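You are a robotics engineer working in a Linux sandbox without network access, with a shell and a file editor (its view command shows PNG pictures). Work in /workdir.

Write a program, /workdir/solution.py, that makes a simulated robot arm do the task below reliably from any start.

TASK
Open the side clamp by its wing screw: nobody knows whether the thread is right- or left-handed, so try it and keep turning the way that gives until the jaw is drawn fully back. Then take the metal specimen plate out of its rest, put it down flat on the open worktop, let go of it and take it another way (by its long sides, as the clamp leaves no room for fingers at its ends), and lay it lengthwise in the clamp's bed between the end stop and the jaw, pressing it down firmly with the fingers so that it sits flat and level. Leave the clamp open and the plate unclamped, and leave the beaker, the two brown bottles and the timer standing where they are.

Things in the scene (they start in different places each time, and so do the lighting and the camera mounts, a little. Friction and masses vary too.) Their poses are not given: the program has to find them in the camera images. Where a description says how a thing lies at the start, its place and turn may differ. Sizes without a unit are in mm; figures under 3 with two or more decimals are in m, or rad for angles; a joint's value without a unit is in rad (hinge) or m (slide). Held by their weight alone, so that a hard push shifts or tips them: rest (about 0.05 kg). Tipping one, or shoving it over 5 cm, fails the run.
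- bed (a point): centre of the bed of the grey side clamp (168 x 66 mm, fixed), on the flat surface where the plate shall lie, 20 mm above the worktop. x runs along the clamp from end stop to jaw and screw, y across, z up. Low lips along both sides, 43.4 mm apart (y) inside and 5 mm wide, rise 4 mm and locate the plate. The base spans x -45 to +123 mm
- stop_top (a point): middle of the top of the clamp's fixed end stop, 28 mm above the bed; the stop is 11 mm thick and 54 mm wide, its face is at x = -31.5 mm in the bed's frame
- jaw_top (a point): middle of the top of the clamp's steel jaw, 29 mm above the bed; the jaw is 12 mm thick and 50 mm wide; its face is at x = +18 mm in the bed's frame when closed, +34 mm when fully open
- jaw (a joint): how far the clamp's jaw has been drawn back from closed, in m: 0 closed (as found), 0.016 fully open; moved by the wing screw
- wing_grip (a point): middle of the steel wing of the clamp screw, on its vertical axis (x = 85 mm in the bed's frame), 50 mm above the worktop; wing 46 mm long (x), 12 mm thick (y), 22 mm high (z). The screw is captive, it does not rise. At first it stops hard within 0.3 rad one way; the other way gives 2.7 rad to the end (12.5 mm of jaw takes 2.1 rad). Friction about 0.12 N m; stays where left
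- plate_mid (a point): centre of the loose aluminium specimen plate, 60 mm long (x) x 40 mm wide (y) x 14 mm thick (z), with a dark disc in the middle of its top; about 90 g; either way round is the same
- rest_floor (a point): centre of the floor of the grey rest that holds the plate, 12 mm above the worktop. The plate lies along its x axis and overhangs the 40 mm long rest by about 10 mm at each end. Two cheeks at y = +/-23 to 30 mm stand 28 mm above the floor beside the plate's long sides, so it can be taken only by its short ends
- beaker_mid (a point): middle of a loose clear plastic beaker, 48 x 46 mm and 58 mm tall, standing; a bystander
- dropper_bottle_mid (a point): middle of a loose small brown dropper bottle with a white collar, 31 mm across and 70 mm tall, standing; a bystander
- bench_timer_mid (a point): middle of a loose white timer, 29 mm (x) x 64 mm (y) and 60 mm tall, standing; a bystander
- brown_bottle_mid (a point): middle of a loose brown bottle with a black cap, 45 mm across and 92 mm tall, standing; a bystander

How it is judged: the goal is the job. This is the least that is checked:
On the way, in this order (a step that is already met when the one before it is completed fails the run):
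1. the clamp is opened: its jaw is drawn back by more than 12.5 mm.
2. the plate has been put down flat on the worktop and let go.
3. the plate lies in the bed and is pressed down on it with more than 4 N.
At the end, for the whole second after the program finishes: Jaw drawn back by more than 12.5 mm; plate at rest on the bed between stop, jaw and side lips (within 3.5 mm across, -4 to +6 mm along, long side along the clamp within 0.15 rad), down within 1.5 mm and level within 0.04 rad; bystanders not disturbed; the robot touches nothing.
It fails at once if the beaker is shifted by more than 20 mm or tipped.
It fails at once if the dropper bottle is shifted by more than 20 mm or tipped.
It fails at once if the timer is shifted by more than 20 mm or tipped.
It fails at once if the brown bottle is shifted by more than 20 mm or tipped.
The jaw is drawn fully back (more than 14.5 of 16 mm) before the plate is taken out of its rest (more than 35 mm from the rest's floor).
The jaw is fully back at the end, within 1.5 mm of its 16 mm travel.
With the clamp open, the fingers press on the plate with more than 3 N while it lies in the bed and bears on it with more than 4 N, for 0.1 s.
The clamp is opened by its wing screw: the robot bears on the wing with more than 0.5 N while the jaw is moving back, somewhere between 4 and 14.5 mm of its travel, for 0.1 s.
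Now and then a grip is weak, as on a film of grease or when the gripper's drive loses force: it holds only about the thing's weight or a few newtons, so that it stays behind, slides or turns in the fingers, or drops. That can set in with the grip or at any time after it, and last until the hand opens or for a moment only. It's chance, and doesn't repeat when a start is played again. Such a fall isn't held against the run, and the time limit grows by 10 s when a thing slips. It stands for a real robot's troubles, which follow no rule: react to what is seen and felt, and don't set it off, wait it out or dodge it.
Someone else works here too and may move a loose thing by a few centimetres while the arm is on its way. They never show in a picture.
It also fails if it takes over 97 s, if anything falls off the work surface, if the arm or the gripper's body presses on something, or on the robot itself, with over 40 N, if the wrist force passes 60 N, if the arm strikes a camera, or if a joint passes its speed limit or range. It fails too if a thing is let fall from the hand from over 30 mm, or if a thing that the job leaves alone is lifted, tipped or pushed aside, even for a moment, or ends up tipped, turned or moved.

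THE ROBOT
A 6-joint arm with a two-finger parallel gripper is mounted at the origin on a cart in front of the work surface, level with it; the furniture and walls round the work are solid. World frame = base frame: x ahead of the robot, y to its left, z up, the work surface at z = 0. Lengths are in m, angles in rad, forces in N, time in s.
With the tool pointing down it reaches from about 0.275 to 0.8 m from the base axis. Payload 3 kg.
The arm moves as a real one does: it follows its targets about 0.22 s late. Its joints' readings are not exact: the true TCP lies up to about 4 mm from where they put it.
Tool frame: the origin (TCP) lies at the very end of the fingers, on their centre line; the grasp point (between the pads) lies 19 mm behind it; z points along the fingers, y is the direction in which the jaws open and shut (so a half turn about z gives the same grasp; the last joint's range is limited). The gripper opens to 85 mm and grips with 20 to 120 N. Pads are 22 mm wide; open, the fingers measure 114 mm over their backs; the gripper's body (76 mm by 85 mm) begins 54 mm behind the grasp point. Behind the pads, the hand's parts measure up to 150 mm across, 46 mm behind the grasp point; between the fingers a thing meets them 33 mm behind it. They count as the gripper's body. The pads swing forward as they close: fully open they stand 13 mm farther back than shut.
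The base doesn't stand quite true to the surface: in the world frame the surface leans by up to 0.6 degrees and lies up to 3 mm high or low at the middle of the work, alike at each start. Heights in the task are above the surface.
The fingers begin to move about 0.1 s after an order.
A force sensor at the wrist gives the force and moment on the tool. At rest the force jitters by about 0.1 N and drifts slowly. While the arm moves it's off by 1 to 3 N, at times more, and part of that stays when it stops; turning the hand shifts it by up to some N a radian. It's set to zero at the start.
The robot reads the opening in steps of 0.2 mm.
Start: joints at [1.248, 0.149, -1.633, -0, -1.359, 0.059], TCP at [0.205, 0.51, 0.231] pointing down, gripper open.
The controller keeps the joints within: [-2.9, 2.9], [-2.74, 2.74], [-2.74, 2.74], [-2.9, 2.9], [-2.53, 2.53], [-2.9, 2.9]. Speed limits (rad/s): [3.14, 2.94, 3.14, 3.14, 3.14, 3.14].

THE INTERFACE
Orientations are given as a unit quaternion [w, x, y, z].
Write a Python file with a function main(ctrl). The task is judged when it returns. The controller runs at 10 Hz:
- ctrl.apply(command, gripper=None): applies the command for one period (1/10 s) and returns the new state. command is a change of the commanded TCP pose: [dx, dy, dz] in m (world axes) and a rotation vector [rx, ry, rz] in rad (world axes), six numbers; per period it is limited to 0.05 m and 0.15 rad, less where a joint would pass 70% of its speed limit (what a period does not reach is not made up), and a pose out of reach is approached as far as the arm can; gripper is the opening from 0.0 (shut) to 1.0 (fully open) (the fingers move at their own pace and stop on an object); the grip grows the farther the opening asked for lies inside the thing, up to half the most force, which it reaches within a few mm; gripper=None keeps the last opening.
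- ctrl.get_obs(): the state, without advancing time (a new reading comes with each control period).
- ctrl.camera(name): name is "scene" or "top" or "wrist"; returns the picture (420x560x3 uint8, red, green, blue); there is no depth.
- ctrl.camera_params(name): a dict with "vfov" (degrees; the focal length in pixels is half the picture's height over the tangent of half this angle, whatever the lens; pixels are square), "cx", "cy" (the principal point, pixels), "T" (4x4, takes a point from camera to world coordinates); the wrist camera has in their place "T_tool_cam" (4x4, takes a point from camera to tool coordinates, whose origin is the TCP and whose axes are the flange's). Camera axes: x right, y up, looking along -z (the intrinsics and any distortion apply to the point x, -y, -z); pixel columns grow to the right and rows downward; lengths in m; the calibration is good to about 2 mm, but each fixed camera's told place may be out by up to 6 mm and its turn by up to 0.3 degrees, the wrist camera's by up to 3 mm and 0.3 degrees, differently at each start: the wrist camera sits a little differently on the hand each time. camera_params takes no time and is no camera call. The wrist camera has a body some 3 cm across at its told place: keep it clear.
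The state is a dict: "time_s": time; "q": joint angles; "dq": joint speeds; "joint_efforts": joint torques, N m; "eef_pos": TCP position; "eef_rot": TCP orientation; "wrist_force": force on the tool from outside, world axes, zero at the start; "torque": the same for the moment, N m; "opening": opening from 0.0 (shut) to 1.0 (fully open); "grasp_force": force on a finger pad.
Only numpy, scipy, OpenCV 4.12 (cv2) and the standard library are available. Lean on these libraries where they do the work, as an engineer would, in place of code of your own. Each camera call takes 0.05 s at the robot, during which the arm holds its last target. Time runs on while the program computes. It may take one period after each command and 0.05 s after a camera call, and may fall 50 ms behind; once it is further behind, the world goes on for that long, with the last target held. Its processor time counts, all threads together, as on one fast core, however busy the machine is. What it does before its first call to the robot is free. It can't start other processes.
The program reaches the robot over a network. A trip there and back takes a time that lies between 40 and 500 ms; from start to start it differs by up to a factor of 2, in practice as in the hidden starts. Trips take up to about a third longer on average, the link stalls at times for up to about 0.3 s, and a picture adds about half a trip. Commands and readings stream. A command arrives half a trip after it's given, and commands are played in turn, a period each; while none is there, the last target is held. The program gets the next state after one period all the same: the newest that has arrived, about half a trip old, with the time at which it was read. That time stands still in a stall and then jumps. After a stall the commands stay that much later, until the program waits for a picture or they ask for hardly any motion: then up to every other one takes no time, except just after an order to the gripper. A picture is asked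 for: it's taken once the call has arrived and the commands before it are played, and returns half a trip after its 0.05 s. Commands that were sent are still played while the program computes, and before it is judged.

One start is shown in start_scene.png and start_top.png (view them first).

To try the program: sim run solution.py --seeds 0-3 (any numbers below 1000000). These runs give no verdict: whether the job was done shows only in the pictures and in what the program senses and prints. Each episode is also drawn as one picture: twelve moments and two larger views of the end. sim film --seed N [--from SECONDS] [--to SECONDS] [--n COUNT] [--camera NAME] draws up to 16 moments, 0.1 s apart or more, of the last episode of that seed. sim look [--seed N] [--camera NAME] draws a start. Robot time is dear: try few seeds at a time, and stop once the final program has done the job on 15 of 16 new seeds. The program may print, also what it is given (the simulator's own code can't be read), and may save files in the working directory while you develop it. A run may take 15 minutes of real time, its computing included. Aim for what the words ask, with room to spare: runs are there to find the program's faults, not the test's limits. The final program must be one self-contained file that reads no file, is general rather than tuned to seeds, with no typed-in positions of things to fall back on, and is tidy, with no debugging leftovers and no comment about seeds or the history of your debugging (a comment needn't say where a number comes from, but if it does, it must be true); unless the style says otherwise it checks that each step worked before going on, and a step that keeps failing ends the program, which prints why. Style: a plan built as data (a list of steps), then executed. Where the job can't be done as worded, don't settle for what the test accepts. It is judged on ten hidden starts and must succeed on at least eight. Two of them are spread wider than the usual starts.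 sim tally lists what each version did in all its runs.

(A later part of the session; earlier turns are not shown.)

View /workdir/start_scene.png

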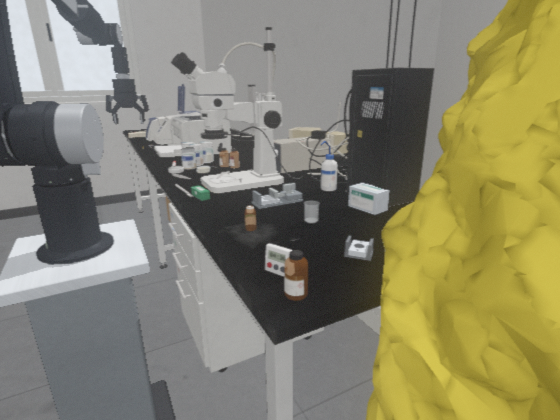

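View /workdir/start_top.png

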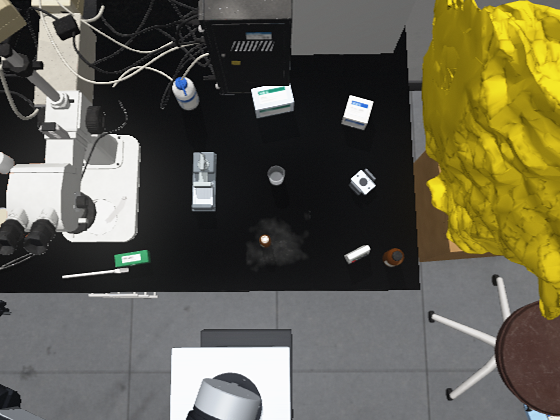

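```bash
cd /workdir && cat dev/a_base.py
```

```bash
cd /workdir && cat dev/b_job.py
```

View /workdir/pics/look_39.png

View /workdir/start_scene.png

```text
"""Open the side clamp, regrasp the specimen plate on the worktop and seat it in the clamp's bed.

The top camera gives a rough layout.  Exact poses come from fitting outline models to wrist
pictures, after the wrist camera has been calibrated on the gripper's own pads.  Contacts are
made by force.  The job is the list PLAN at the end of the file.  Units: m, rad, N, s.
"""
from collections import Counter, namedtuple
from itertools import product

import cv2
import numpy as np
from scipy import ndimage
from scipy.optimize import least_squares
from scipy.spatial.transform import Rotation

AXES = X, Y, Z = np.eye(3)

# Clamp, in the bed's frame.  Boxes are (low corner, high corner, edge radius).
BED_HEIGHT = 0.020
CLAMP_SIZE = np.array([0.168, 0.066])
CLAMP_MIDDLE = np.array([0.039, 0.0, 0.0])
CLAMP_BOXES = [
    ((-0.045, -0.033, -0.020), (0.123, 0.033, -0.0098), 0.0025),    # base
    ((0.064, -0.030, -0.020), (0.122, 0.030, 0.010), 0.003),        # screw housing
    ((-0.0425, -0.027, -0.020), (-0.0315, 0.027, 0.028), 0.0015),   # end stop
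]
JAW_BOX = ((0.018, -0.025, 0.0), (0.030, 0.025, 0.029), 0.0015)     # when closed
WING_BOX = ((0.062, -0.006, 0.019), (0.108, 0.006, 0.041), 0.002)   # when closed
OPEN_CLAMP_BOXES = CLAMP_BOXES + [
    ((-0.0315, -0.0267, -0.010), (0.064, 0.0267, 0.004), 0.0),      # bed with its lips
    ((0.034, -0.025, 0.0), (0.046, 0.025, 0.029), 0.0),             # jaw
    ((0.046, -0.012, 0.0), (0.064, 0.012, 0.010), 0.0),             # bar behind the jaw
    ((0.061, -0.024, 0.010), (0.109, 0.024, 0.041), 0.0),           # sweep of the wing
]
JAW_TRAVEL = 0.016
LIP_HEIGHT = 0.004
SEAT = np.array([0.00125, 0.0, 0.0])        # midway between the stop and the open jaw
CLOSED_BED_MIDDLE = np.array([-0.00675, 0.0, 0.0])
WING_GRIP = np.array([0.085, 0.0, 0.024])   # where the fingertips go on the wing
WING_THICKNESS = 0.012
WING_TRAVEL = 2.7

# Plate, in its own frame.  Its dark marks are (x, radius).
PLATE_HALF = np.array([0.030, 0.020, 0.007])
PLATE_MARKS = [(0.0, 0.01235), (-0.023, 0.00285), (0.023, 0.00285)]

# Rest, in the frame of the plate that lies in it.
REST_SIZE = np.array([0.040, 0.060])
REST_FLOOR = 0.012
REST_BOXES = [
    ((-0.020, -0.030, -0.019), (0.020, 0.030, -0.007), 0.0),        # floor
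    ((-0.020, -0.030, -0.007), (0.020, -0.023, 0.021), 0.0),        # cheeks
    ((-0.020, 0.023, -0.007), (0.020, 0.030, 0.021), 0.0),
]

# Hand.  The strips are the bright sides of the open pads, in the tool frame.
FULL_OPENING = 0.085
STRIP_X, STRIP_Y, STRIP_Z = 0.011, (0.04425, 0.0495), (-0.01745, -0.048)
WRIST_RANGE = 2.85

TRAVEL_HEIGHT = 0.115   # the empty hand clears every loose thing
FAST, CARRY, NEAR = 0.030, 0.022, 0.012     # per period
TURN_RATE = 0.12                            # per period
RAMP = 3                                    # periods taken to speed up or slow down
TOUCH_LEAD = 0.0019     # contact is about 20 N per mm
SQUEEZE = 0.0012        # asking for this much less than a thing's width grips with some 20 N
FIRM_GRIP = 8.0


class StepFailed(Exception):
    """A step's check did not pass; the message says why."""


# ---------------------------------------------------------------- geometry

def make_pose(position, rotvec=(0.0, 0.0, 0.0)):
    pose = np.eye(4)
    pose[:3, :3] = Rotation.from_rotvec(rotvec).as_matrix()
    pose[:3, 3] = position
    return pose


def transform(pose, points):
    return points @ pose[:3, :3].T + pose[:3, 3]


def yaw_of(pose):
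    return np.arctan2(pose[1, 0], pose[0, 0])


def tilt_of(pose):
    return np.arccos(min(1.0, abs(pose[2, 2])))


def wrap(angle, period=2 * np.pi):
    return (angle + period / 2) % period - period / 2


def at_height(point, z):
    return np.array([point[0], point[1], z])


def grid(*axes):
    return np.stack(np.meshgrid(*axes, indexing="ij"), -1)


def distance_to_footprint(points, pose, size):
    """Level distance to a rectangle of the given size that is centred on pose."""
    local = transform(np.linalg.inv(pose), points)[..., :2]
    return np.linalg.norm(np.maximum(np.abs(local) - size / 2, 0), axis=-1)


def highest_under(points, pose, boxes):
    """The height of the highest of the boxes, placed at pose, that any point stands over."""
    local = transform(np.linalg.inv(pose), points)[:, :2]
    tops = [pose[2, 3] + high[2] for low, high, _ in boxes
            if np.all((local > low[:2]) & (local < high[:2]), axis=1).any()]
    return max(tops, default=-np.inf)


def tip_setback(opening):
    """How far behind the TCP the fingertips stand; they swing on a 57.5 mm link."""
    return 0.0572 - np.sqrt(0.0575 ** 2 - (opening / 2 - 0.0055) ** 2)


# ---------------------------------------------------------------- outline models
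# An outline is (points, normals); each normal points from the bright side to the dark side.

def join(outlines):
    points, normals = zip(*outlines)
    return np.vstack(points), np.vstack(normals)


def line_outline(start, edge, outward, eye, count, radius=0.0):
    """A straight edge, rounded by radius, that is dark on its outward side."""
    normal = np.cross(edge, eye - start)
    normal *= np.sign(normal @ outward) / np.linalg.norm(normal)
    share = (np.arange(count)[:, None] + 0.5) / count
    return start + radius * normal + share * edge, np.tile(normal, (count, 1))


def spot_outline(x, radius, count):
    """A dark round mark on the plate's top."""
    angles = np.linspace(0, 2 * np.pi, count, endpoint=False)
    ring = np.outer(np.cos(angles), X) + np.outer(np.sin(angles), Y)
    return radius * ring + x * X + PLATE_HALF[2] * Z, -ring


def box_outline(box, eye, spacing=0.003):
    """The silhouette of a box with rounded edges, seen from eye."""
    radius = box[2]
    core = {-1: np.add(box[0], radius), 1: np.subtract(box[1], radius)}
    lines = []
    for a, side_b, side_c in product(range(3), (-1, 1), (-1, 1)):
        b, c = (a + 1) % 3, (a + 2) % 3
        start = core[-1].copy()
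        start[b], start[c] = core[side_b][b], core[side_c][c]
        sight = eye - start
        if (side_b * sight[b] > radius) == (side_c * sight[c] > radius):
            continue
        edge = (core[1] - core[-1]) * AXES[a]
        lines.append(line_outline(start, edge, side_b * AXES[b] + side_c * AXES[c], eye,
                                  max(2, int(edge[a] / spacing)), radius))
    return join(lines)


def in_open_view(points, eye, boxes):
    """Which points have none of the boxes in front of or behind them."""
    clear = np.ones(len(points), bool)
    for low, high, radius in boxes:
        bounds = np.array([np.add(low, radius / 3), np.subtract(high, radius / 3)])
        crossings = (bounds[:, None] - eye) / (points - eye + 1e-12)
        clear &= crossings.min(0).max(1) > crossings.max(0).min(1)
    return clear


def clamp_outline(eye):
    """The silhouette of the clamp's fixed parts, away from wherever the jaw may be."""
    jaw_sweep = (JAW_BOX[0], JAW_BOX[1] + JAW_TRAVEL * X, 0.0)
    parts = []
    for box in CLAMP_BOXES:
        points, normals = box_outline(box, eye)
        clear = in_open_view(points, eye, [b for b in CLAMP_BOXES if b is not box] + [jaw_sweep])
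        parts.append((points[clear], normals[clear]))
    return join(parts)


def plate_marks(_eye=None):
    return join([spot_outline(x, r, 32 if x == 0 else 12) for x, r in PLATE_MARKS])


def plate_ends(eye):
    """The parts of the plate's rim that stick out of the rest."""
    points, normals = box_outline((-PLATE_HALF, PLATE_HALF, 0.001), eye, 0.0035)
    outer = np.abs(points[:, 0]) > REST_SIZE[0] / 2 + 0.001
    return points[outer], normals[outer]


def plate_corners(eye):
    """The short stretches of the long sides that stick out of the rest."""
    points, normals = plate_ends(eye)
    sideways = np.abs(normals[:, 1]) > 0.6
    return points[sideways], normals[sideways]


def plate_outline(eye):
    return join([plate_marks(), plate_ends(eye)])


def pads_outline(eye):
    lines = []
    for side in (-1, 1):
        inner, outer = (np.array([STRIP_X, side * y, STRIP_Z[0]]) for y in STRIP_Y)
        length = (STRIP_Z[1] - STRIP_Z[0]) * Z
        lines += [line_outline(inner, length, -side * Y, eye, 12),
                  line_outline(outer, length, side * Y, eye, 12),
                  line_outline(0.75 * inner + 0.25 * outer, (outer - inner) / 2, Z, eye, 8)]
    return join(lines)


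# ---------------------------------------------------------------- vision

def level(grey):
    """A brightness scale on which an edge counts alike in shadow and near overexposure."""
    return np.log(grey + 20) - 0.5 * np.log(290 - grey)


class View:
    """A picture with the pose of the camera that took it."""

    def __init__(self, image, params, camera_pose):
        self.image = image
        self.grey = cv2.cvtColor(image, cv2.COLOR_RGB2GRAY).astype(np.float32)
        focal = image.shape[0] / 2 / np.tan(np.radians(params["vfov"]) / 2)
        lens = np.array([[focal, 0, -params["cx"]], [0, -focal, -params["cy"]], [0, 0, -1]])
        self.projection = lens @ np.linalg.inv(camera_pose)[:3]
        self.eye = camera_pose[:3, 3]

    def project(self, points):
        pixels = cv2.perspectiveTransform(points.reshape(-1, 1, 3), self.projection)
        return pixels.reshape(points.shape[:-1] + (2,))

    @staticmethod
    def sample(image, pixels):
        rows = pixels.astype(np.float32).reshape(-1, pixels.shape[-2], 2)
        values = cv2.remap(image, rows, None, cv2.INTER_LINEAR, borderMode=cv2.BORDER_REPLICATE)
        return values.reshape(pixels.shape[:-1] + image.shape[2:])

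    def eye_in(self, pose):
        return transform(np.linalg.inv(pose), self.eye)

    def contrast(self, points, normals, reach):
        inside, outside = (self.sample(self.grey, self.project(points + side * reach * normals))
                           for side in (-1, 1))
        return level(inside) - level(outside)

    def match(self, points, normals, reach):
        """Score outlines (last two axes) by how much brighter they are inside than outside."""
        return np.tanh(2.5 * self.contrast(points, normals, reach)).mean(-1)

    def find_edges(self, points, normals, radius):
        """The nearby bright-to-dark edge for each point: pixel, direction, whether it is clear."""
        pixels = self.project(points)
        across = self.project(points + 1e-4 * normals) - pixels
        across /= np.linalg.norm(across, axis=1, keepdims=True)
        offsets = np.arange(-radius - 2, radius + 2.1, 0.5)
        profile = self.sample(self.grey, pixels[:, None] + offsets[:, None] * across[:, None])
        drop = level(profile[:, 2:-6]) - level(profile[:, 6:-2])
        window = drop.argmax(1)[:, None] + np.arange(1, 8)
        slope = np.take_along_axis(-np.gradient(profile, axis=1), window, 1)
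        weight = np.maximum(slope, 0) ** 2 + 1e-9
        offset = (weight * offsets[window]).sum(1) / weight.sum(1)
        return pixels + offset[:, None] * across, across, drop.max(1) > 0.2

    def fit(self, outline, pose, radii, spread):
        """Refine a pose on the picture's edges; returns it with the share of points that agree.

        spread is how far x, y, z and the turns about them may plausibly be off; zero holds one.
        A seventh unknown takes up the fraction of a pixel by which bright parts bloom.
        """
        start, change, agreement = pose, np.zeros(7), 0.0

        def changed(amounts):
            shift, turn = (amounts[:6] * spread).reshape(2, 3)
            moved = make_pose(start[:3, 3] + shift, turn)
            moved[:3, :3] = moved[:3, :3] @ start[:3, :3]
            return moved

        for radius in radii:
            points, normals = outline(self.eye_in(pose))
            edges, across, clear = self.find_edges(
                transform(pose, points), normals @ pose[:3, :3].T, radius)

            def misses(amounts):
                pixels = self.project(transform(changed(amounts), points))
                distance = ((pixels - edges) * across).sum(1) + 0.2 * amounts[6]
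                return np.r_[distance[clear], 0.15 * amounts]

            result = least_squares(misses, change, loss="cauchy", f_scale=0.15 * radius,
                                   ftol=1e-3, max_nfev=12)
            change, pose = result.x, changed(result.x)
            agreement = (np.abs(result.fun[:-7]) < 0.7).sum() / len(points)
        return pose, agreement


# Spreads for View.fit.
FREE = (0.02, 0.02, 0.01, 0.2, 0.2, 0.2)
FLAT = (0.02, 0.02, 0.01, 0.0, 0.0, 0.2)
HELD = (0.0,) * 6


def calibrate_wrist(images, params):
    """The wrist camera's pose in the tool frame, from pictures of the fully open hand."""
    told = np.array(params["T_tool_cam"])
    view = View(np.minimum.reduce(images), params, told)    # the minimum darkens the background
    points, normals = pads_outline(view.eye)
    span = np.arange(-0.004, 0.0041, 0.001)
    shifts = grid(span, span, span).reshape(-1, 3)
    shift = shifts[view.match(points + shifts[:, None], normals, 0.0015).argmax()]
    pads, agreement = view.fit(pads_outline, make_pose(shift), (5, 3, 2),
                               (0.003, 0.003, 0.003, 0.001, 0.001, 0.003))
    if agreement < 0.7:
        raise StepFailed("the wrist camera does not see the finger pads clearly")
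    return np.linalg.inv(pads) @ told


def jaw_and_wing_score(view, clamp):
    """How well edges show round the closed jaw and the wing; this tells the clamp's ends apart."""
    eye = view.eye_in(clamp)
    points, normals = join([box_outline(box, eye) for box in (JAW_BOX, WING_BOX)])
    contrast = view.contrast(transform(clamp, points), normals @ clamp[:3, :3].T, 0.0012)
    return np.tanh(5 * np.abs(contrast)).mean()


def fit_clamp(view, middle, yaw):
    """The bed's pose, given roughly the clamp's middle and its axis either way round."""
    span = np.arange(-0.024, 0.0241, 0.003)
    shifts = grid(span, span, [0.0]).reshape(-1, 3)
    fits = []
    for heading in (yaw, yaw + np.pi):
        starts = []
        for turn in (-0.05, 0.0, 0.05):
            pose = make_pose(middle, (heading + turn) * Z) @ make_pose(-CLAMP_MIDDLE)
            points, normals = clamp_outline(view.eye_in(pose))
            scores = view.match(transform(pose, points) + shifts[:, None],
                                normals @ pose[:3, :3].T, 0.003)
            starts.append((scores.max(), make_pose(shifts[scores.argmax()]) @ pose))
        start = max(starts, key=lambda s: s[0])[1]
        fits.append(view.fit(clamp_outline, start, (8, 4, 2, 2), FLAT))
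    pose, agreement = max(fits, key=lambda f: f[1] + jaw_and_wing_score(view, f[0]))
    if agreement < 0.65:
        raise StepFailed("the clamp's outline does not fit the wrist picture")
    return pose


def measure_jaw(view, clamp):
    """How far the jaw is drawn back, from where its far end stands out against the worktop."""
    clamp, _ = view.fit(clamp_outline, clamp, (4, 2), FLAT)
    eye = view.eye_in(clamp)
    travels = np.arange(-0.003, JAW_TRAVEL + 0.003, 0.0002)
< truncated lines 361-368 >
...ot stand out against the worktop")
        scores.append(view.match(transform(clamp, points[clear]),
                                 normals[clear] @ clamp[:3, :3].T, 0.0007))
    return travels[scores > np.max(scores) - 0.05].mean()


def likely_places(view, xs, ys, z, halves, count):
    """Where on a level grid at height z a centrally symmetric outline matches best.

    halves holds one half of each outline to try; a point counts only with its opposite.
    """
    places = grid(xs, ys, [z])[:, :, 0]
    plan_view = level(view.sample(view.grey, view.project(places)))

    def shifted(offset):
        down, right = offset[:2] / (xs[1] - xs[0])
        return cv2.warpAffine(plan_view, np.array([[1, 0, -right], [0, 1, -down]]),
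                              plan_view.shape[::-1], borderMode=cv2.BORDER_REPLICATE)

    def step_at(point, normal):
        return shifted(point - 0.003 * normal) - shifted(point + 0.003 * normal)

    scores = np.max([sum(np.tanh(2.5 * np.minimum(step_at(p, n), step_at(-p, -n)))
                         for p, n in zip(*half)) for half in halves], axis=0)
    scores = cv2.blur(scores, (3, 3))
    peaks = np.flatnonzero(scores == ndimage.maximum_filter(scores, 9))
    return places.reshape(-1, 3)[peaks[np.argsort(-scores.flat[peaks])[:count]]]


def turned_copies(points, normals, count):
    turns = Rotation.from_rotvec(np.outer(np.linspace(0, np.pi, count, endpoint=False), Z))
    return [(turn.apply(points), turn.apply(normals)) for turn in turns]


def level_disc():
    points, normals = spot_outline(*PLATE_MARKS[0], 16)
    return [(points[:8], normals[:8])]


def slanted_discs():
    points, normals = level_disc()[0]
    return [half for squash in (0.5, 0.75, 1.1)
            for half in turned_copies(points * [squash, 1, 1], normals, 8)]


def level_ends():
    x, y = PLATE_HALF[:2]
    points = [x * X + along * y * Y for along in (-0.8, -0.3, 0.3, 0.8)]
    points += [along * x * X + side * y * Y for along in (0.77, 0.9) for side in (-1, 1)]
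    return turned_copies(np.array(points), np.array([X] * 4 + [-Y, Y] * 2), 24)


def best_lie(view, place, outline, heights, tilts, reach):
    """The best-matching plate pose, with its score, whose top lies on the ray through place."""
    angles = np.array([(yaw, *tilt) for yaw in np.arange(0, np.pi, 0.07) for tilt in tilts])
    turns = Rotation.from_euler("ZYX", angles).as_matrix().transpose(0, 2, 1)
    points, normals = outline(Z)
    points, normals = (points[::2] - PLATE_HALF[2] * Z) @ turns, normals[::2] @ turns
    ray = (place - view.eye) / (place - view.eye)[2]
    tops = view.eye + np.outer(np.asarray(heights) - view.eye[2], ray)
    scores = view.match(points + tops[:, None, None], normals, reach)
    top, turn = np.unravel_index(scores.argmax(), scores.shape)
    pose = make_pose(tops[top])
    pose[:3, :3] = turns[turn].T
    return scores.max(), pose @ make_pose(-PLATE_HALF[2] * Z)


def spot_plate(view):
    """The plate's rough pose in a picture of the top camera."""
    top = REST_FLOOR + 2 * PLATE_HALF[2]
    xs, ys = np.arange(0.25, 0.8, 0.003), np.arange(-0.6, 0.6, 0.003)
    score, pose = max((best_lie(view, place, plate_outline, [top], [(0, 0)], 0.003)
                       for place in likely_places(view, xs, ys, top, level_disc(), 6)),
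                      key=lambda c: c[0])
    if score < 0.65:
        raise StepFailed("the top camera does not see the plate")
    return pose


def refine_plate(view, start):
    """Fit the plate by its marks or, where glare washes them out, by its ends; None if neither."""

    def fitted(outline):
        pose, _ = view.fit(outline, start, (5, 3), FLAT)
        pose, agreement = view.fit(outline, pose, (3, 2), FREE)
        if tilt_of(pose) > 0.08:
            return pose, agreement
        return view.fit(outline, make_pose(pose[:3, 3], yaw_of(pose) * Z), (2, 2), FLAT)

    pose, agreement = fitted(plate_marks)
    if agreement > 0.8:
        return pose
    pose, _ = fitted(plate_outline)
    points, normals = plate_marks()
    glare = view.sample(view.grey, view.project(transform(pose, points + 0.002 * normals))) > 215
    marks, ends, corners = (view.fit(part, pose, (2,), HELD)[1]
                            for part in (plate_marks, plate_ends, plate_corners))
    return pose if min(marks + glare.mean(), ends, corners) > 0.6 else None


def fit_plate(view, near, reach):
    """The plate's pose in a wrist picture, within reach of the point near; None if not seen."""
    span = np.arange(-reach, reach, 0.002)
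    top = near[2] + PLATE_HALF[2]
    slopes = np.arange(-0.9, 0.91, 0.15)
    lying_level = top + np.arange(-0.01, 0.011, 0.005), [(0, 0)]
    lying_anyhow = (top + np.arange(-0.02, 0.041, 0.01),
                    [(s, 0) for s in slopes] + [(0, s) for s in slopes])
    for halves, outline, lie in ((level_disc, plate_marks, lying_level),
                                 (level_ends, plate_ends, lying_level),
                                 (slanted_discs, plate_marks, lying_anyhow)):
        for place in likely_places(view, near[0] + span, near[1] + span, top, halves(), 2):
            score, start = best_lie(view, place, outline, *lie, 0.002)
            pose = refine_plate(view, start) if score > 0.4 else None
            if pose is not None:
                return pose
    return None


class Bench:
    """A map of what stands on the dark worktop, made from a picture of the top camera."""

    CELL = 0.003
    ORIGIN = np.array([0.15, -0.7])
    SHAPE = (260, 467)

    def __init__(self, view):
        axes = [o + self.CELL * np.arange(n) for o, n in zip(self.ORIGIN, self.SHAPE)]
        self.places = grid(*axes, [BED_HEIGHT])[:, :, 0]
        colour = view.sample(view.image, view.project(self.places)).astype(int)
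        grey = colour.mean(2).astype(np.uint8)
        sharp = cv2.morphologyEx(grey, cv2.MORPH_GRADIENT, np.ones((3, 3))) > 42
        # Dim parts count if their edge is sharp, which a stain's or a sheen's is not.
        taken = (grey > 100) | ((grey > 55) & sharp) | (np.ptp(colour, axis=2) > 30)
        self.taken = cv2.morphologyEx(taken.astype(np.uint8), cv2.MORPH_CLOSE, np.ones((3, 3))) > 0
        self.bystander_distance = None

    def find_clamp(self):
        """The middle and axis of the patch that is most like the clamp's footprint."""
        patches, _ = ndimage.label(self.taken)
        found = []
        for label in np.flatnonzero(np.bincount(patches.ravel()) > 600)[1:]:
            patch = self.places[patches == label][:, :2].astype(np.float32)
            middle, size, degrees = cv2.minAreaRect(patch)
            misfit = np.abs(sorted(size, reverse=True) - CLAMP_SIZE).sum()
            found.append((misfit, middle, np.radians(degrees) + (size[0] < size[1]) * np.pi / 2))
        misfit, middle, yaw = min(found, default=(np.inf, None, None))
        if misfit > 0.04:
            raise StepFailed("the top camera does not see the clamp")
        return at_height(middle, BED_HEIGHT), wrap(yaw, np.pi)

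    def note_bystanders(self, clamp_middle, plate):
        """Everything on the map but the clamp and the plate in its rest is to be kept clear of."""
        own = ((distance_to_footprint(self.places, clamp_middle, CLAMP_SIZE) < 0.012)
               | (distance_to_footprint(self.places, plate, 2 * PLATE_HALF[[0, 0]]) < 0.012))
        self.bystander_distance = self.CELL * ndimage.distance_transform_edt(~self.taken | own)

    def clearance(self, points):
        cells = np.moveaxis((points[..., :2] - self.ORIGIN) / self.CELL, -1, 0)
        return ndimage.map_coordinates(self.bystander_distance, cells, order=1)

    def reachable(self, stride):
        places = self.places[::stride, ::stride].reshape(-1, 3)
        radius = np.hypot(places[:, 0], places[:, 1])
        return places[(radius > 0.37) & (radius < 0.70)]

    def route(self, start, end):
        """A via point that leads round the bystanders, and whether the way still passes close."""
        start, end = at_height(start, BED_HEIGHT), at_height(end, BED_HEIGHT)
        vias = np.vstack([(start + end) / 2, self.reachable(8)])
        share = np.linspace(0, 1, 16)[:, None, None]
        ways = np.concatenate([start + share * (vias - start), vias + share * (end - vias)])
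        room = self.clearance(ways)
        strides = np.linalg.norm(np.diff(ways, axis=0), axis=2)
        best = (strides * (1 + (np.maximum(0, 0.11 - room[1:]) / 0.02) ** 2)).sum(0).argmin()
        needed = min(0.065, room[0, best] - 0.005, room[-1, best] - 0.005)
        return vias[best], room[:, best].min() < needed


# ---------------------------------------------------------------- the arm

def lead_in(point):
    """Where to start the last stretch down to a hover over point.

    A joint that has to reverse sticks for a moment and pulls the hand some millimetres off its
    line.  Arriving from above and a little farther out leaves every joint already turning the
    way that a straight descent needs.
    """
    outward = at_height(point, 0.0) / np.hypot(point[0], point[1])
    return point + 0.003 * outward + 0.018 * Z


class Arm:
    """Moves the downward-pointing hand by position and yaw, and takes pictures."""

    def __init__(self, ctrl):
        self.ctrl = ctrl
        self.state = ctrl.get_obs()
        self.wrist_params = ctrl.camera_params("wrist")
        self.wrist_mount = np.array(self.wrist_params["T_tool_cam"])
        self.position = np.array(self.state["eef_pos"])     # the target, as is yaw
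        self.yaw = yaw_of(self.tool)
        self.tare()

    @property
    def tool(self):
        turn = Rotation.from_quat(self.state["eef_rot"], scalar_first=True)
        return make_pose(self.state["eef_pos"], turn.as_rotvec())

    @property
    def read_yaw(self):
        return self.yaw + wrap(yaw_of(self.tool) - self.yaw)

    @property
    def opening(self):
        return self.state["opening"] * FULL_OPENING

    @property
    def force(self):
        return self.state["wrist_force"] - self.force_zero

    @property
    def twist(self):
        return self.state["torque"][2] - self.twist_zero

    def tare(self):
        self.force_zero = np.array(self.state["wrist_force"])
        self.twist_zero = self.state["torque"][2]

    def step(self, position=None, yaw=None, opening=None):
        position = self.position if position is None else position
        yaw = self.yaw if yaw is None else yaw
        command = np.r_[position - self.position, 0.0, 0.0, yaw - self.yaw]
        self.state = self.ctrl.apply(command, None if opening is None else opening / FULL_OPENING)
        self.position, self.yaw = np.array(position), yaw

    def hold(self, periods, opening=None):
        for _ in range(periods):
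            self.step(opening=opening)

    def path(self, points, yaw, speed):
        """Targets (x, y, z, yaw), one per period, through the points with rounded corners."""
        corners = np.array([self.position, *points])
        along = np.r_[0, np.cumsum(np.linalg.norm(np.diff(corners, axis=0), axis=1) + 1e-9)]
        count = int(max(along[-1] / speed, abs(yaw - self.yaw) / TURN_RATE)) + 1
        share = np.clip(np.arange(2 - RAMP, count + RAMP) / count, 0, 1)
        columns = [np.interp(share * along[-1], along, axis) for axis in corners.T]
        columns.append(self.yaw + share * (yaw - self.yaw))
        return np.column_stack([np.convolve(c, np.ones(RAMP) / RAMP, "valid") for c in columns])

    def move(self, *points, yaw=None, speed=FAST, opening=None):
        for target in self.path(points, self.yaw if yaw is None else yaw, speed):
            self.step(target[:3], target[3], opening)

    def move_to_height(self, z, speed=NEAR, opening=None):
        self.move(at_height(self.position, z), speed=speed, opening=opening)

    def come_down_to(self, point, yaw=None, opening=None):
        self.move(lead_in(point), yaw=yaw, opening=opening)
        self.move(point, speed=NEAR)

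    def usable_yaw(self, yaw, point, near=None):
        """Of yaw's half turns that the wrist can take at point, the nearest to the yaw near."""
        straight = np.arctan2(point[1], point[0])
        options = straight + wrap(yaw - straight, np.pi) + np.pi * np.arange(-1, 2)
        options = options[np.abs(options - straight) < WRIST_RANGE - 0.4]
        return options[np.abs(options - (self.yaw if near is None else near)).argmin()]

    def wait_for(self, condition, periods=15):
        for _ in range(periods):
            if condition():
                return True
            self.step()
        return condition()

    def is_still(self):
        return np.abs(self.state["dq"]).max() < 0.012

    def settle(self):
        """Give the joints time to creep onto the target."""
        self.hold(4)
        self.wait_for(lambda: self.is_still() and np.all(
            np.abs(self.state["eef_pos"] - self.position) < [0.0006, 0.0006, 0.0011]), 10)
        self.tare()

    def grip(self, width):
        """Close on a thing of known width, lightly enough for it to slide rather than jam."""
        self.settle()
        self.hold(2, width - SQUEEZE)
        firm = self.wait_for(lambda: self.state["grasp_force"] > FIRM_GRIP
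                             and abs(self.opening - width) < 0.003)
        if not firm:
            raise StepFailed(f"no firm grip ({self.state['grasp_force']:.1f} N "
                             f"at {1000 * self.opening:.1f} mm)")

    def release(self, opening):
        self.hold(3, opening)

    def look(self):
        """Come to rest and take a wrist picture."""
        self.hold(6)
        for _ in range(5):
            image = self.ctrl.camera("wrist")
            self.state = self.ctrl.get_obs()
            if self.is_still():
                break
            self.hold(2)
        if (abs(self.read_yaw - self.yaw) > 0.03
                or np.linalg.norm(self.state["eef_pos"] - self.position) > 0.01):
            # The controller has cut a command short at a limit.
            self.position, self.yaw = np.array(self.state["eef_pos"]), self.read_yaw
        self.tare()
        return View(image, self.wrist_params, self.tool @ self.wrist_mount)

    def look_from_top(self):
        params = self.ctrl.camera_params("top")
        return View(self.ctrl.camera("top"), params, np.array(params["T"]))

    def touch_down(self, lowest, force):
        """Sink until the hand bears the force; returns the height read, or None at lowest.

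        Once the target leads the last height read by TOUCH_LEAD it only creeps on.  That keeps
        the contact gentle when readings come late, and still frees a joint that sticks.
        """
        for _ in range(100):
            z = self.state["eef_pos"][2]
            if self.force[2] > force:
                return z
            if z < lowest:
                break
            sink = np.clip(self.position[2] - (z - TOUCH_LEAD), 0.00005, 0.0006)
            self.step(self.position - sink * Z)
        return None
```

```text


# ---------------------------------------------------------------- the job

# turn: hand yaw against the plate's long axis; depth: fingertips below the plate's middle.
Grip = namedtuple("Grip", "turn width opening depth")
BY_ENDS = Grip(np.pi / 2, 2 * PLATE_HALF[0], 0.071, 0.0035)
BY_SIDES = Grip(0.0, 2 * PLATE_HALF[1], 0.054, 0.0018)      # the tips stay above the clamp's lips

WING_OPENING = 0.034
VIEWING_OPENING = 0.060
FEELING_OPENING = 0.010
PRESS_FORCE = 9.0
CARRY_HEIGHT = 0.068    # just over the wing, so that a plate that slips does not fall far
STOP_TORQUE = 0.45
TURN_LEAD = 0.12
WING_RATE = 0.08        # per period
WING_YIELD = 6e-6       # per period and newton
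MAX_TILT_IN_HAND = 0.12


class Job:
    """What is known of the scene, and the actions that the plan is made of."""

    def __init__(self, ctrl):
        self.arm = Arm(ctrl)
        self.bench = None
        self.clamp = None           # pose of the bed
        self.plate = None           # pose in which the plate was last seen
        self.rest = None            # pose of the plate as it lay in its rest
        self.grip = None
        self.in_hand = None         # from the TCP to the plate's middle while it is carried
        self.first_picture = None
        self.wing_angle = 0.0       # from where it was found, anticlockwise
        self.thread = 0             # sign of the turn that opens the clamp, once known
        self.tried_way = 0
        self.put_down = False

    # ---- finding things

    def survey(self):
        view = self.arm.look_from_top()
        self.bench = Bench(view)
        middle, yaw = self.bench.find_clamp()
        middle = make_pose(middle, yaw * Z)
        self.clamp = middle @ make_pose(-CLAMP_MIDDLE)
        self.plate = spot_plate(view)
        self.bench.note_bystanders(middle, self.plate)

    def swing_in(self):
        """Come round close to the base, clear of the tall equipment on the bench."""
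        arm, bed = self.arm, self.clamp[:3, 3]
        self.first_picture = arm.ctrl.camera("wrist")
        start, end = np.arctan2(arm.position[1], arm.position[0]), np.arctan2(bed[1], bed[0])
        angles = start + np.clip(end - start, [-0.3, -0.9], [0.3, 0.9])
        arc = [[0.35 * np.cos(a), 0.35 * np.sin(a), arm.position[2]] for a in angles]
        arm.move(*arc, at_height(bed, TRAVEL_HEIGHT), yaw=self.clamp_yaw(), opening=FULL_OPENING)

    def locate_clamp(self):
        arm = self.arm
        arm.move_to_height(TRAVEL_HEIGHT, opening=FULL_OPENING)
        image = arm.look().image
        arm.wrist_mount = calibrate_wrist([self.first_picture, image], arm.wrist_params)
        view = View(image, arm.wrist_params, arm.tool @ arm.wrist_mount)
        self.clamp = fit_clamp(view, transform(self.clamp, CLAMP_MIDDLE), yaw_of(self.clamp))

    def refine_clamp(self):
        """From close by, an error in the camera's aim counts for less."""
        arm, yaw = self.arm, self.clamp_yaw()
        ahead = 0.014 if np.cos(yaw - yaw_of(self.clamp)) > 0 else 0.066
        arm.move(transform(self.clamp, np.array([ahead, 0.0, 0.055])), yaw=yaw,
                 opening=VIEWING_OPENING)
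        self.clamp, agreement = arm.look().fit(clamp_outline, self.clamp, (4, 2, 2), FLAT)
        if agreement < 0.6:
            raise StepFailed("the clamp's outline does not fit the close picture")

    def feel(self, point, gap, force):
        """Touch down on point with the fingers nearly shut; returns the tips' height, or None."""
        arm, hover = self.arm, point + gap * Z
        arm.move(at_height(lead_in(hover), arm.position[2]), yaw=self.clamp_yaw(),
                 opening=FEELING_OPENING)
        arm.hold(3)
        arm.come_down_to(hover)
        arm.settle()
        touched = arm.touch_down(point[2] - gap, force)
        return None if touched is None else touched + tip_setback(FEELING_OPENING)

    def feel_bed(self):
        """Touch tells the bed's height more exactly than the pictures do."""
        height = self.feel(transform(self.clamp, CLOSED_BED_MIDDLE), 0.004, 4.0)
        self.arm.move_to_height(CARRY_HEIGHT + 0.01)
        if height is None:
            raise StepFailed("the bed was not felt where it was seen")
        self.clamp = make_pose((height - self.clamp[2, 3]) * Z) @ self.clamp

    def clamp_yaw(self):
        """The hand's yaw along the clamp that leaves the wrist nearest the middle of its range."""
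        bed = self.clamp[:3, 3]
        return self.arm.usable_yaw(yaw_of(self.clamp), bed, np.arctan2(bed[1], bed[0]))

    def see_plate(self, near, reach):
        pose = fit_plate(self.arm.look(), near, reach)
        if pose is None:
            raise StepFailed("the wrist camera does not see the plate")
        self.plate = pose

    def find_plate(self):
        """Look for the plate round where it was last, from higher up if need be."""
        arm, near = self.arm, self.plate[:3, 3]
        yaw = arm.usable_yaw(yaw_of(self.plate) + BY_ENDS.turn, near) if self.rest is None else None
        for height, reach in ((TRAVEL_HEIGHT, 0.09), (0.22, 0.18)):
            arm.move(at_height(near, height), yaw=yaw, opening=FULL_OPENING)
            pose = fit_plate(arm.look(), near, reach)
            if pose is not None:
                self.plate = pose
                return
        raise StepFailed("the plate is not to be seen near where it was")

    def worktop_height(self):
        heights = [self.clamp[2, 3] - BED_HEIGHT, self.rest[2, 3] - PLATE_HALF[2] - REST_FLOOR]
        return np.mean(heights)

    def fixture_clearance(self, points):
        """Level distance to the clamp or the rest, whichever is nearer."""
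        clamp = distance_to_footprint(points, self.clamp @ make_pose(CLAMP_MIDDLE), CLAMP_SIZE)
        return np.minimum(clamp, distance_to_footprint(points, self.rest, REST_SIZE))

    # ---- the wing screw

    def grip_wing(self):
        """Once the thread is known, grip the way round that leaves the wrist room to turn."""
        arm, wing = self.arm, transform(self.clamp, WING_GRIP)
        yaw = self.clamp_yaw()
        if self.thread:
            options = yaw + self.wing_angle + np.pi * np.arange(-2, 3)
            wrist = arm.state["q"][5] - (options - arm.read_yaw)
            wrist += np.arctan2(wing[1], wing[0]) - np.arctan2(arm.position[1], arm.position[0])
            needed = WING_TRAVEL + 0.3 - abs(self.wing_angle)
            shortfall = np.maximum(0, needed - WRIST_RANGE - self.thread * wrist)
            cost = np.abs(options - arm.yaw) + 100 * shortfall
            yaw = options[np.where(np.abs(wrist) < WRIST_RANGE, cost, np.inf).argmin()]
        arm.come_down_to(wing + 0.022 * Z, yaw, WING_OPENING)
        arm.move(wing, speed=NEAR)
        arm.grip(WING_THICKNESS)

    def leave_wing(self):
        self.arm.release(max(WING_OPENING, self.arm.opening + 0.01))
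        self.arm.move_to_height(transform(self.clamp, WING_GRIP)[2] + 0.030)

    def turn_wing(self, way, free_until, limit):
        """Turn the wing one way up to the angle limit; returns whether it met a stop.

        Up to the angle free_until no stop is expected.  Beyond it the target leads the last
        reading by TURN_LEAD at most.  The wrist's range may end the turn early.  The hand
        yields to the forces that come from gripping a little off the screw's axis.
        """
        arm = self.arm
        origin = arm.read_yaw - self.wing_angle
        limit = min(limit, way * (self.wing_angle + arm.state["q"][5]) + WRIST_RANGE)
        free_until, rate = min(free_until, limit), 0.0
        for _ in range(150):
            self.wing_angle = arm.read_yaw - origin
            angle, target = way * self.wing_angle, way * (arm.yaw - origin)
            if -way * arm.twist > STOP_TORQUE:
                return True
            if arm.opening > WING_THICKNESS + 0.005:
                raise StepFailed("the wing stays behind in the fingers")
            if angle > limit - 0.02:
                return False
            ahead = min(limit, max(free_until, angle + TURN_LEAD)) - target
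            rate = np.clip(ahead, 0, min(rate + WING_RATE / RAMP, WING_RATE))
            load = arm.force - np.clip(arm.force, -4.0, 4.0)
            arm.step(arm.position + WING_YIELD * load, arm.yaw + way * rate)
        raise StepFailed("the hand does not turn")

    def find_thread(self):
        """Try the way in which the wrist has more room; if that stops hard, it is the other."""
        if not self.thread:
            self.tried_way = 1 if self.arm.state["q"][5] > 0 else -1
            stopped = self.turn_wing(self.tried_way, 0.0, 0.42)
            self.thread = -self.tried_way if stopped else self.tried_way

    def turn_to_end(self):
        for _ in range(2):
            if self.turn_wing(self.thread, WING_TRAVEL - 0.08, WING_TRAVEL + 0.3):
                return
            self.leave_wing()
            self.grip_wing()
        raise StepFailed("the screw's end stop was not felt")

    def check_jaw(self):
        """Let go and look at the jaw from a little to one side."""
        arm = self.arm
        self.leave_wing()
        camera = arm.tool[:3, :3] @ arm.wrist_mount[:3, 3]
        side = np.copysign(0.04, camera @ self.clamp[:3, 1])
        arm.move(at_height(transform(self.clamp, np.array([0.035, side, 0.0])), TRAVEL_HEIGHT))
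        travel = measure_jaw(arm.look(), self.clamp)
        print(f"jaw drawn back {1000 * travel:.1f} mm")
        if travel < JAW_TRAVEL - 0.0012:
            self.thread = (self.thread or self.tried_way) if travel > 0.002 else 0
            self.wing_angle = self.thread * WING_TRAVEL * travel / JAW_TRAVEL
            raise StepFailed("the jaw is not fully back")

    # ---- the plate

    def tip_height(self, grip):
        """How low the fingertips can go beside the plate, given what stands under them."""
        hand = make_pose(self.plate[:3, 3], (yaw_of(self.plate) + grip.turn) * Z)
        out = np.linspace(grip.width / 2, grip.opening / 2 + 0.012, 6)
        fingers = grid(np.linspace(-0.015, 0.015, 7), np.r_[out, -out], [0.0]).reshape(-1, 3)
        fingers = transform(hand, fingers)
        under = max(highest_under(fingers, self.clamp, OPEN_CLAMP_BOXES),
                    highest_under(fingers, self.rest, REST_BOXES))
        crowded = max(0.0, 0.010 - self.bench.clearance(fingers).min())
        return max(self.plate[2, 3] - grip.depth, under + 0.0015) + crowded / 2

    def take_plate(self, grip):
        """Hover until the plate is seen right under the fingers, then grip it."""
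        arm = self.arm
        self.grip = grip
        for _ in range(4):
            aimed = self.plate[:3, 3]
            prefer = self.clamp_yaw() if grip is BY_SIDES else None
            yaw = arm.usable_yaw(yaw_of(self.plate) + grip.turn, aimed, prefer)
            hover = aimed + (0.028 + 0.03 * tilt_of(self.plate)) * Z
            if arm.position[2] < hover[2] + 0.01:
                arm.move_to_height(lead_in(hover)[2])
            arm.move(at_height(lead_in(hover), arm.position[2]), yaw=yaw, opening=grip.opening)
            arm.come_down_to(hover)
            self.see_plate(aimed, 0.07)
            turn = wrap(yaw_of(self.plate) + grip.turn - arm.yaw, np.pi)
            if np.linalg.norm(self.plate[:3, 3] - aimed) < 0.003 and abs(turn) < 0.1:
                break
        else:
            raise StepFailed("the plate does not stay in place")
        if self.rest is None:
            self.rest = self.plate
        tips = self.tip_height(grip)
        if tips > self.plate[2, 3] + PLATE_HALF[2] - 0.002:
            raise StepFailed("there is no room for the fingers beside the plate")
        goal = at_height(self.plate[:3, 3], tips - tip_setback(grip.width))
        arm.move(at_height(goal, arm.position[2] - 0.012), yaw=arm.yaw + turn, speed=NEAR / 2)
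        arm.move(goal, speed=NEAR / 2)
        arm.grip(grip.width)
        self.in_hand = self.plate[:3, 3] - goal

    def carry(self, goal, yaw):
        """Carry the plate round the bystanders until the hand is at goal."""
        arm = self.arm
        via, tight = self.bench.route(arm.position, goal)
        height = TRAVEL_HEIGHT if tight else CARRY_HEIGHT
        last = lead_in(goal)
        last[2] = max(last[2], height)
        self.follow([arm.position + 0.004 * Z], arm.yaw, NEAR / 8)
        self.follow([at_height(arm.position, height)], arm.yaw, NEAR)
        far = np.linalg.norm((goal - arm.position)[:2]) > 0.03
        self.follow([at_height(via, height), last] if far else [last], yaw, CARRY)
        self.follow([lead_in(goal), goal], yaw, NEAR)
        self.see_plate_in_hand()

    def follow(self, points, yaw, speed):
        for target in self.arm.path(points, yaw, speed):
            self.arm.step(target[:3], target[3])
            self.check_holding()

    def see_plate_in_hand(self):
        pose = fit_plate(self.arm.look(), self.arm.position + self.in_hand, 0.03)
        self.check_holding()
        if pose is None:
            raise StepFailed("the wrist camera does not see the plate in the hand")
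        self.plate, self.in_hand = pose, pose[:3, 3] - self.arm.state["eef_pos"]

    def check_holding(self):
        arm, where = self.arm, self.arm.state["eef_pos"]
        if not arm.wait_for(lambda: arm.state["grasp_force"] > 0.05, 3):
            self.plate = make_pose(at_height(where, REST_FLOOR))
            self.in_hand = None
            raise StepFailed("the plate has slipped out of the fingers")

    def contact_height(self, floor):
        """The TCP's height at which the carried plate's lowest corner meets the floor."""
        return floor + np.abs(self.plate[2, :3]) @ PLATE_HALF - self.in_hand[2]

    def put_on_worktop(self):
        arm, floor = self.arm, self.worktop_height()
        places = self.bench.reachable(3)
        room = np.minimum(self.bench.clearance(places), self.fixture_clearance(places) + 0.02)
        detour = sum(np.linalg.norm((places - p)[:, :2], axis=1)
                     for p in (arm.position, self.clamp[:3, 3]))
        best = (np.minimum(room, 0.12) - 0.1 * detour).argmax()
        if room[best] < 0.07:
            raise StepFailed("there is no free place on the worktop")
        yaw = arm.usable_yaw(self.clamp_yaw() + self.grip.turn, places[best])
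        self.carry(at_height(places[best], floor + 0.022 + 0.03 * tilt_of(self.plate)), yaw)
        contact = self.contact_height(floor)
        self.follow([at_height(arm.position, contact + 0.005)], arm.yaw, NEAR / 2)
        touched = arm.touch_down(contact - 0.010, 4.0)
        if touched is None:
            raise StepFailed("the worktop was not felt")
        arm.step(at_height(arm.position, touched))
        self.let_go(floor + 0.053)
        self.plate = make_pose(at_height(self.plate[:3, 3], floor + PLATE_HALF[2]),
                               yaw_of(self.plate) * Z)
        self.put_down = True

    def let_go(self, height):
        arm = self.arm
        arm.release(self.grip.opening)
        self.in_hand = None
        if not arm.wait_for(lambda: arm.opening > self.grip.opening - 0.003):
            raise StepFailed("the fingers do not open")
        arm.move_to_height(height)

    def fit_for_bed(self):
        return self.put_down and self.grip is BY_SIDES and tilt_of(self.plate) < MAX_TILT_IN_HAND

    def line_up(self, seat, gap):
        """Bring the plate square over its seat and gap above it; returns the height of contact."""
        arm = self.arm
        if not self.fit_for_bed():
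            raise StepFailed("the plate has turned in the fingers")
        contact = max(self.contact_height(seat[2]),
                      seat[2] + LIP_HEIGHT - tip_setback(BY_SIDES.width))
        goal = seat - self.in_hand
        yaw = arm.yaw + wrap(yaw_of(self.clamp) - yaw_of(self.plate), np.pi)
        goal = at_height(goal, contact + gap)
        halfway = min(0.008, (arm.position[2] - goal[2]) / 2)
        self.follow([at_height(goal, arm.position[2] - halfway), goal], yaw, NEAR / 3)
        return contact

    def lay_in_bed(self):
        arm, seat = self.arm, transform(self.clamp, SEAT)
        if not self.fit_for_bed():
            raise StepFailed("the plate has to be put down on the worktop first")
        self.carry(seat + 0.043 * Z, self.clamp_yaw())
        self.line_up(seat, LIP_HEIGHT + 0.007)
        self.see_plate_in_hand()
        contact = self.line_up(seat, LIP_HEIGHT + 0.002)
        arm.settle()
        touched = arm.touch_down(contact - 0.003, 4.0)
        self.check_holding()
        if touched is None:
            raise StepFailed("the bed was not felt")
        if touched > contact + 0.7 * LIP_HEIGHT:
            raise StepFailed("the plate stops short of the bed")
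        arm.step(at_height(arm.position, touched))
        self.plate = self.clamp @ make_pose(SEAT + PLATE_HALF[2] * Z)
        self.let_go(seat[2] + 0.035)

    def press(self):
        """Press on the middle of the plate, which also tells how high it lies."""
        arm = self.arm
        top = transform(self.clamp, SEAT + 2 * PLATE_HALF[2] * Z)
        height = self.feel(top, 0.003, PRESS_FORCE)
        arm.hold(5)
        force = arm.force[2]
        arm.move_to_height(CARRY_HEIGHT + 0.012, CARRY)
        if height is None:
            raise StepFailed("the plate was not felt in the bed")
        proud = height - top[2]
        print(f"pressed with {force:.0f} N, top {1000 * proud:+.1f} mm from its seated height")
        if force < 0.75 * PRESS_FORCE or proud > 0.001:
            raise StepFailed("the plate did not go down on the bed")

    def seated(self):
        in_bed = np.linalg.inv(self.clamp) @ self.plate
        offset = in_bed[:3, 3] - SEAT - PLATE_HALF[2] * Z
        return (np.all(np.abs(offset) < [0.004, 0.0025, 0.003])
                and abs(wrap(yaw_of(in_bed), np.pi)) < 0.08 and tilt_of(in_bed) < 0.07)

    def inspect(self):
        self.arm.hold(2, VIEWING_OPENING)
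        self.see_plate(self.plate[:3, 3], 0.03)
        offset = transform(np.linalg.inv(self.clamp), self.plate[:3, 3]) - PLATE_HALF[2] * Z
        print("plate in the bed's frame (mm):", np.round(1000 * offset, 1))
        if not self.seated():
            raise StepFailed("the plate is not seated in the bed")

    def recover_plate(self):
        """After a failure, find out where the plate is; returns the step to go on with."""
        arm = self.arm
        if self.in_hand is not None:
            return "lay in bed" if self.fit_for_bed() else "put on worktop"
        arm.release(self.grip.opening)
        arm.move_to_height(max(arm.position[2], CARRY_HEIGHT), CARRY)
        self.find_plate()
        if self.rest is None:
            return "take by ends"
        if self.put_down and self.seated():
            return "press"
        grips = (BY_SIDES, BY_ENDS) if self.put_down else (BY_ENDS, BY_SIDES)
        grip = min(grips, key=lambda g: max(self.tip_height(g), self.plate[2, 3] + 0.001))
        return "take by sides" if grip is BY_SIDES else "take by ends"


# on_failure names the step to go on with, or is a function that works that out.
Step = namedtuple("Step", "name action on_failure tries", defaults=[4])

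PLAN = [
    Step("survey", Job.survey, "survey"),
    Step("swing in", Job.swing_in, "swing in"),
    Step("locate clamp", Job.locate_clamp, "locate clamp"),
    Step("refine clamp", Job.refine_clamp, "locate clamp"),
    Step("feel bed", Job.feel_bed, "locate clamp", tries=2),
    Step("grip wing", Job.grip_wing, "check jaw"),
    Step("find thread", Job.find_thread, "check jaw"),
    Step("turn to end", Job.turn_to_end, "check jaw"),
    Step("check jaw", Job.check_jaw, "grip wing"),
    Step("find plate", Job.find_plate, "find plate"),
    Step("take by ends", lambda job: job.take_plate(BY_ENDS), Job.recover_plate),
    Step("put on worktop", Job.put_on_worktop, Job.recover_plate),
    Step("take by sides", lambda job: job.take_plate(BY_SIDES), Job.recover_plate),
    Step("lay in bed", Job.lay_in_bed, Job.recover_plate),
    Step("press", Job.press, Job.recover_plate, tries=2),
    Step("inspect", Job.inspect, Job.recover_plate, tries=2),
]


def main(ctrl):
    cv2.setNumThreads(1)
    job, failures, index = Job(ctrl), Counter(), 0
    names = [step.name for step in PLAN]
    while index < len(PLAN):
        step = PLAN[index]
        try:
            step.action(job)
            print(f"{job.arm.state['time_s']:5.1f} s  {step.name}: done")
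            index += 1
        except StepFailed as reason:
            print(f"{job.arm.state['time_s']:5.1f} s  {step.name}: failed, {reason}")
            failures[step.name] += 1
            if failures[step.name] == step.tries:
                print(f"giving up: '{step.name}' keeps failing")
                return
            try:
                resume = step.on_failure(job) if callable(step.on_failure) else step.on_failure
            except StepFailed as obstacle:
                print(f"giving up: {obstacle}")
                return
            index = names.index(resume)
    print("job done")
```

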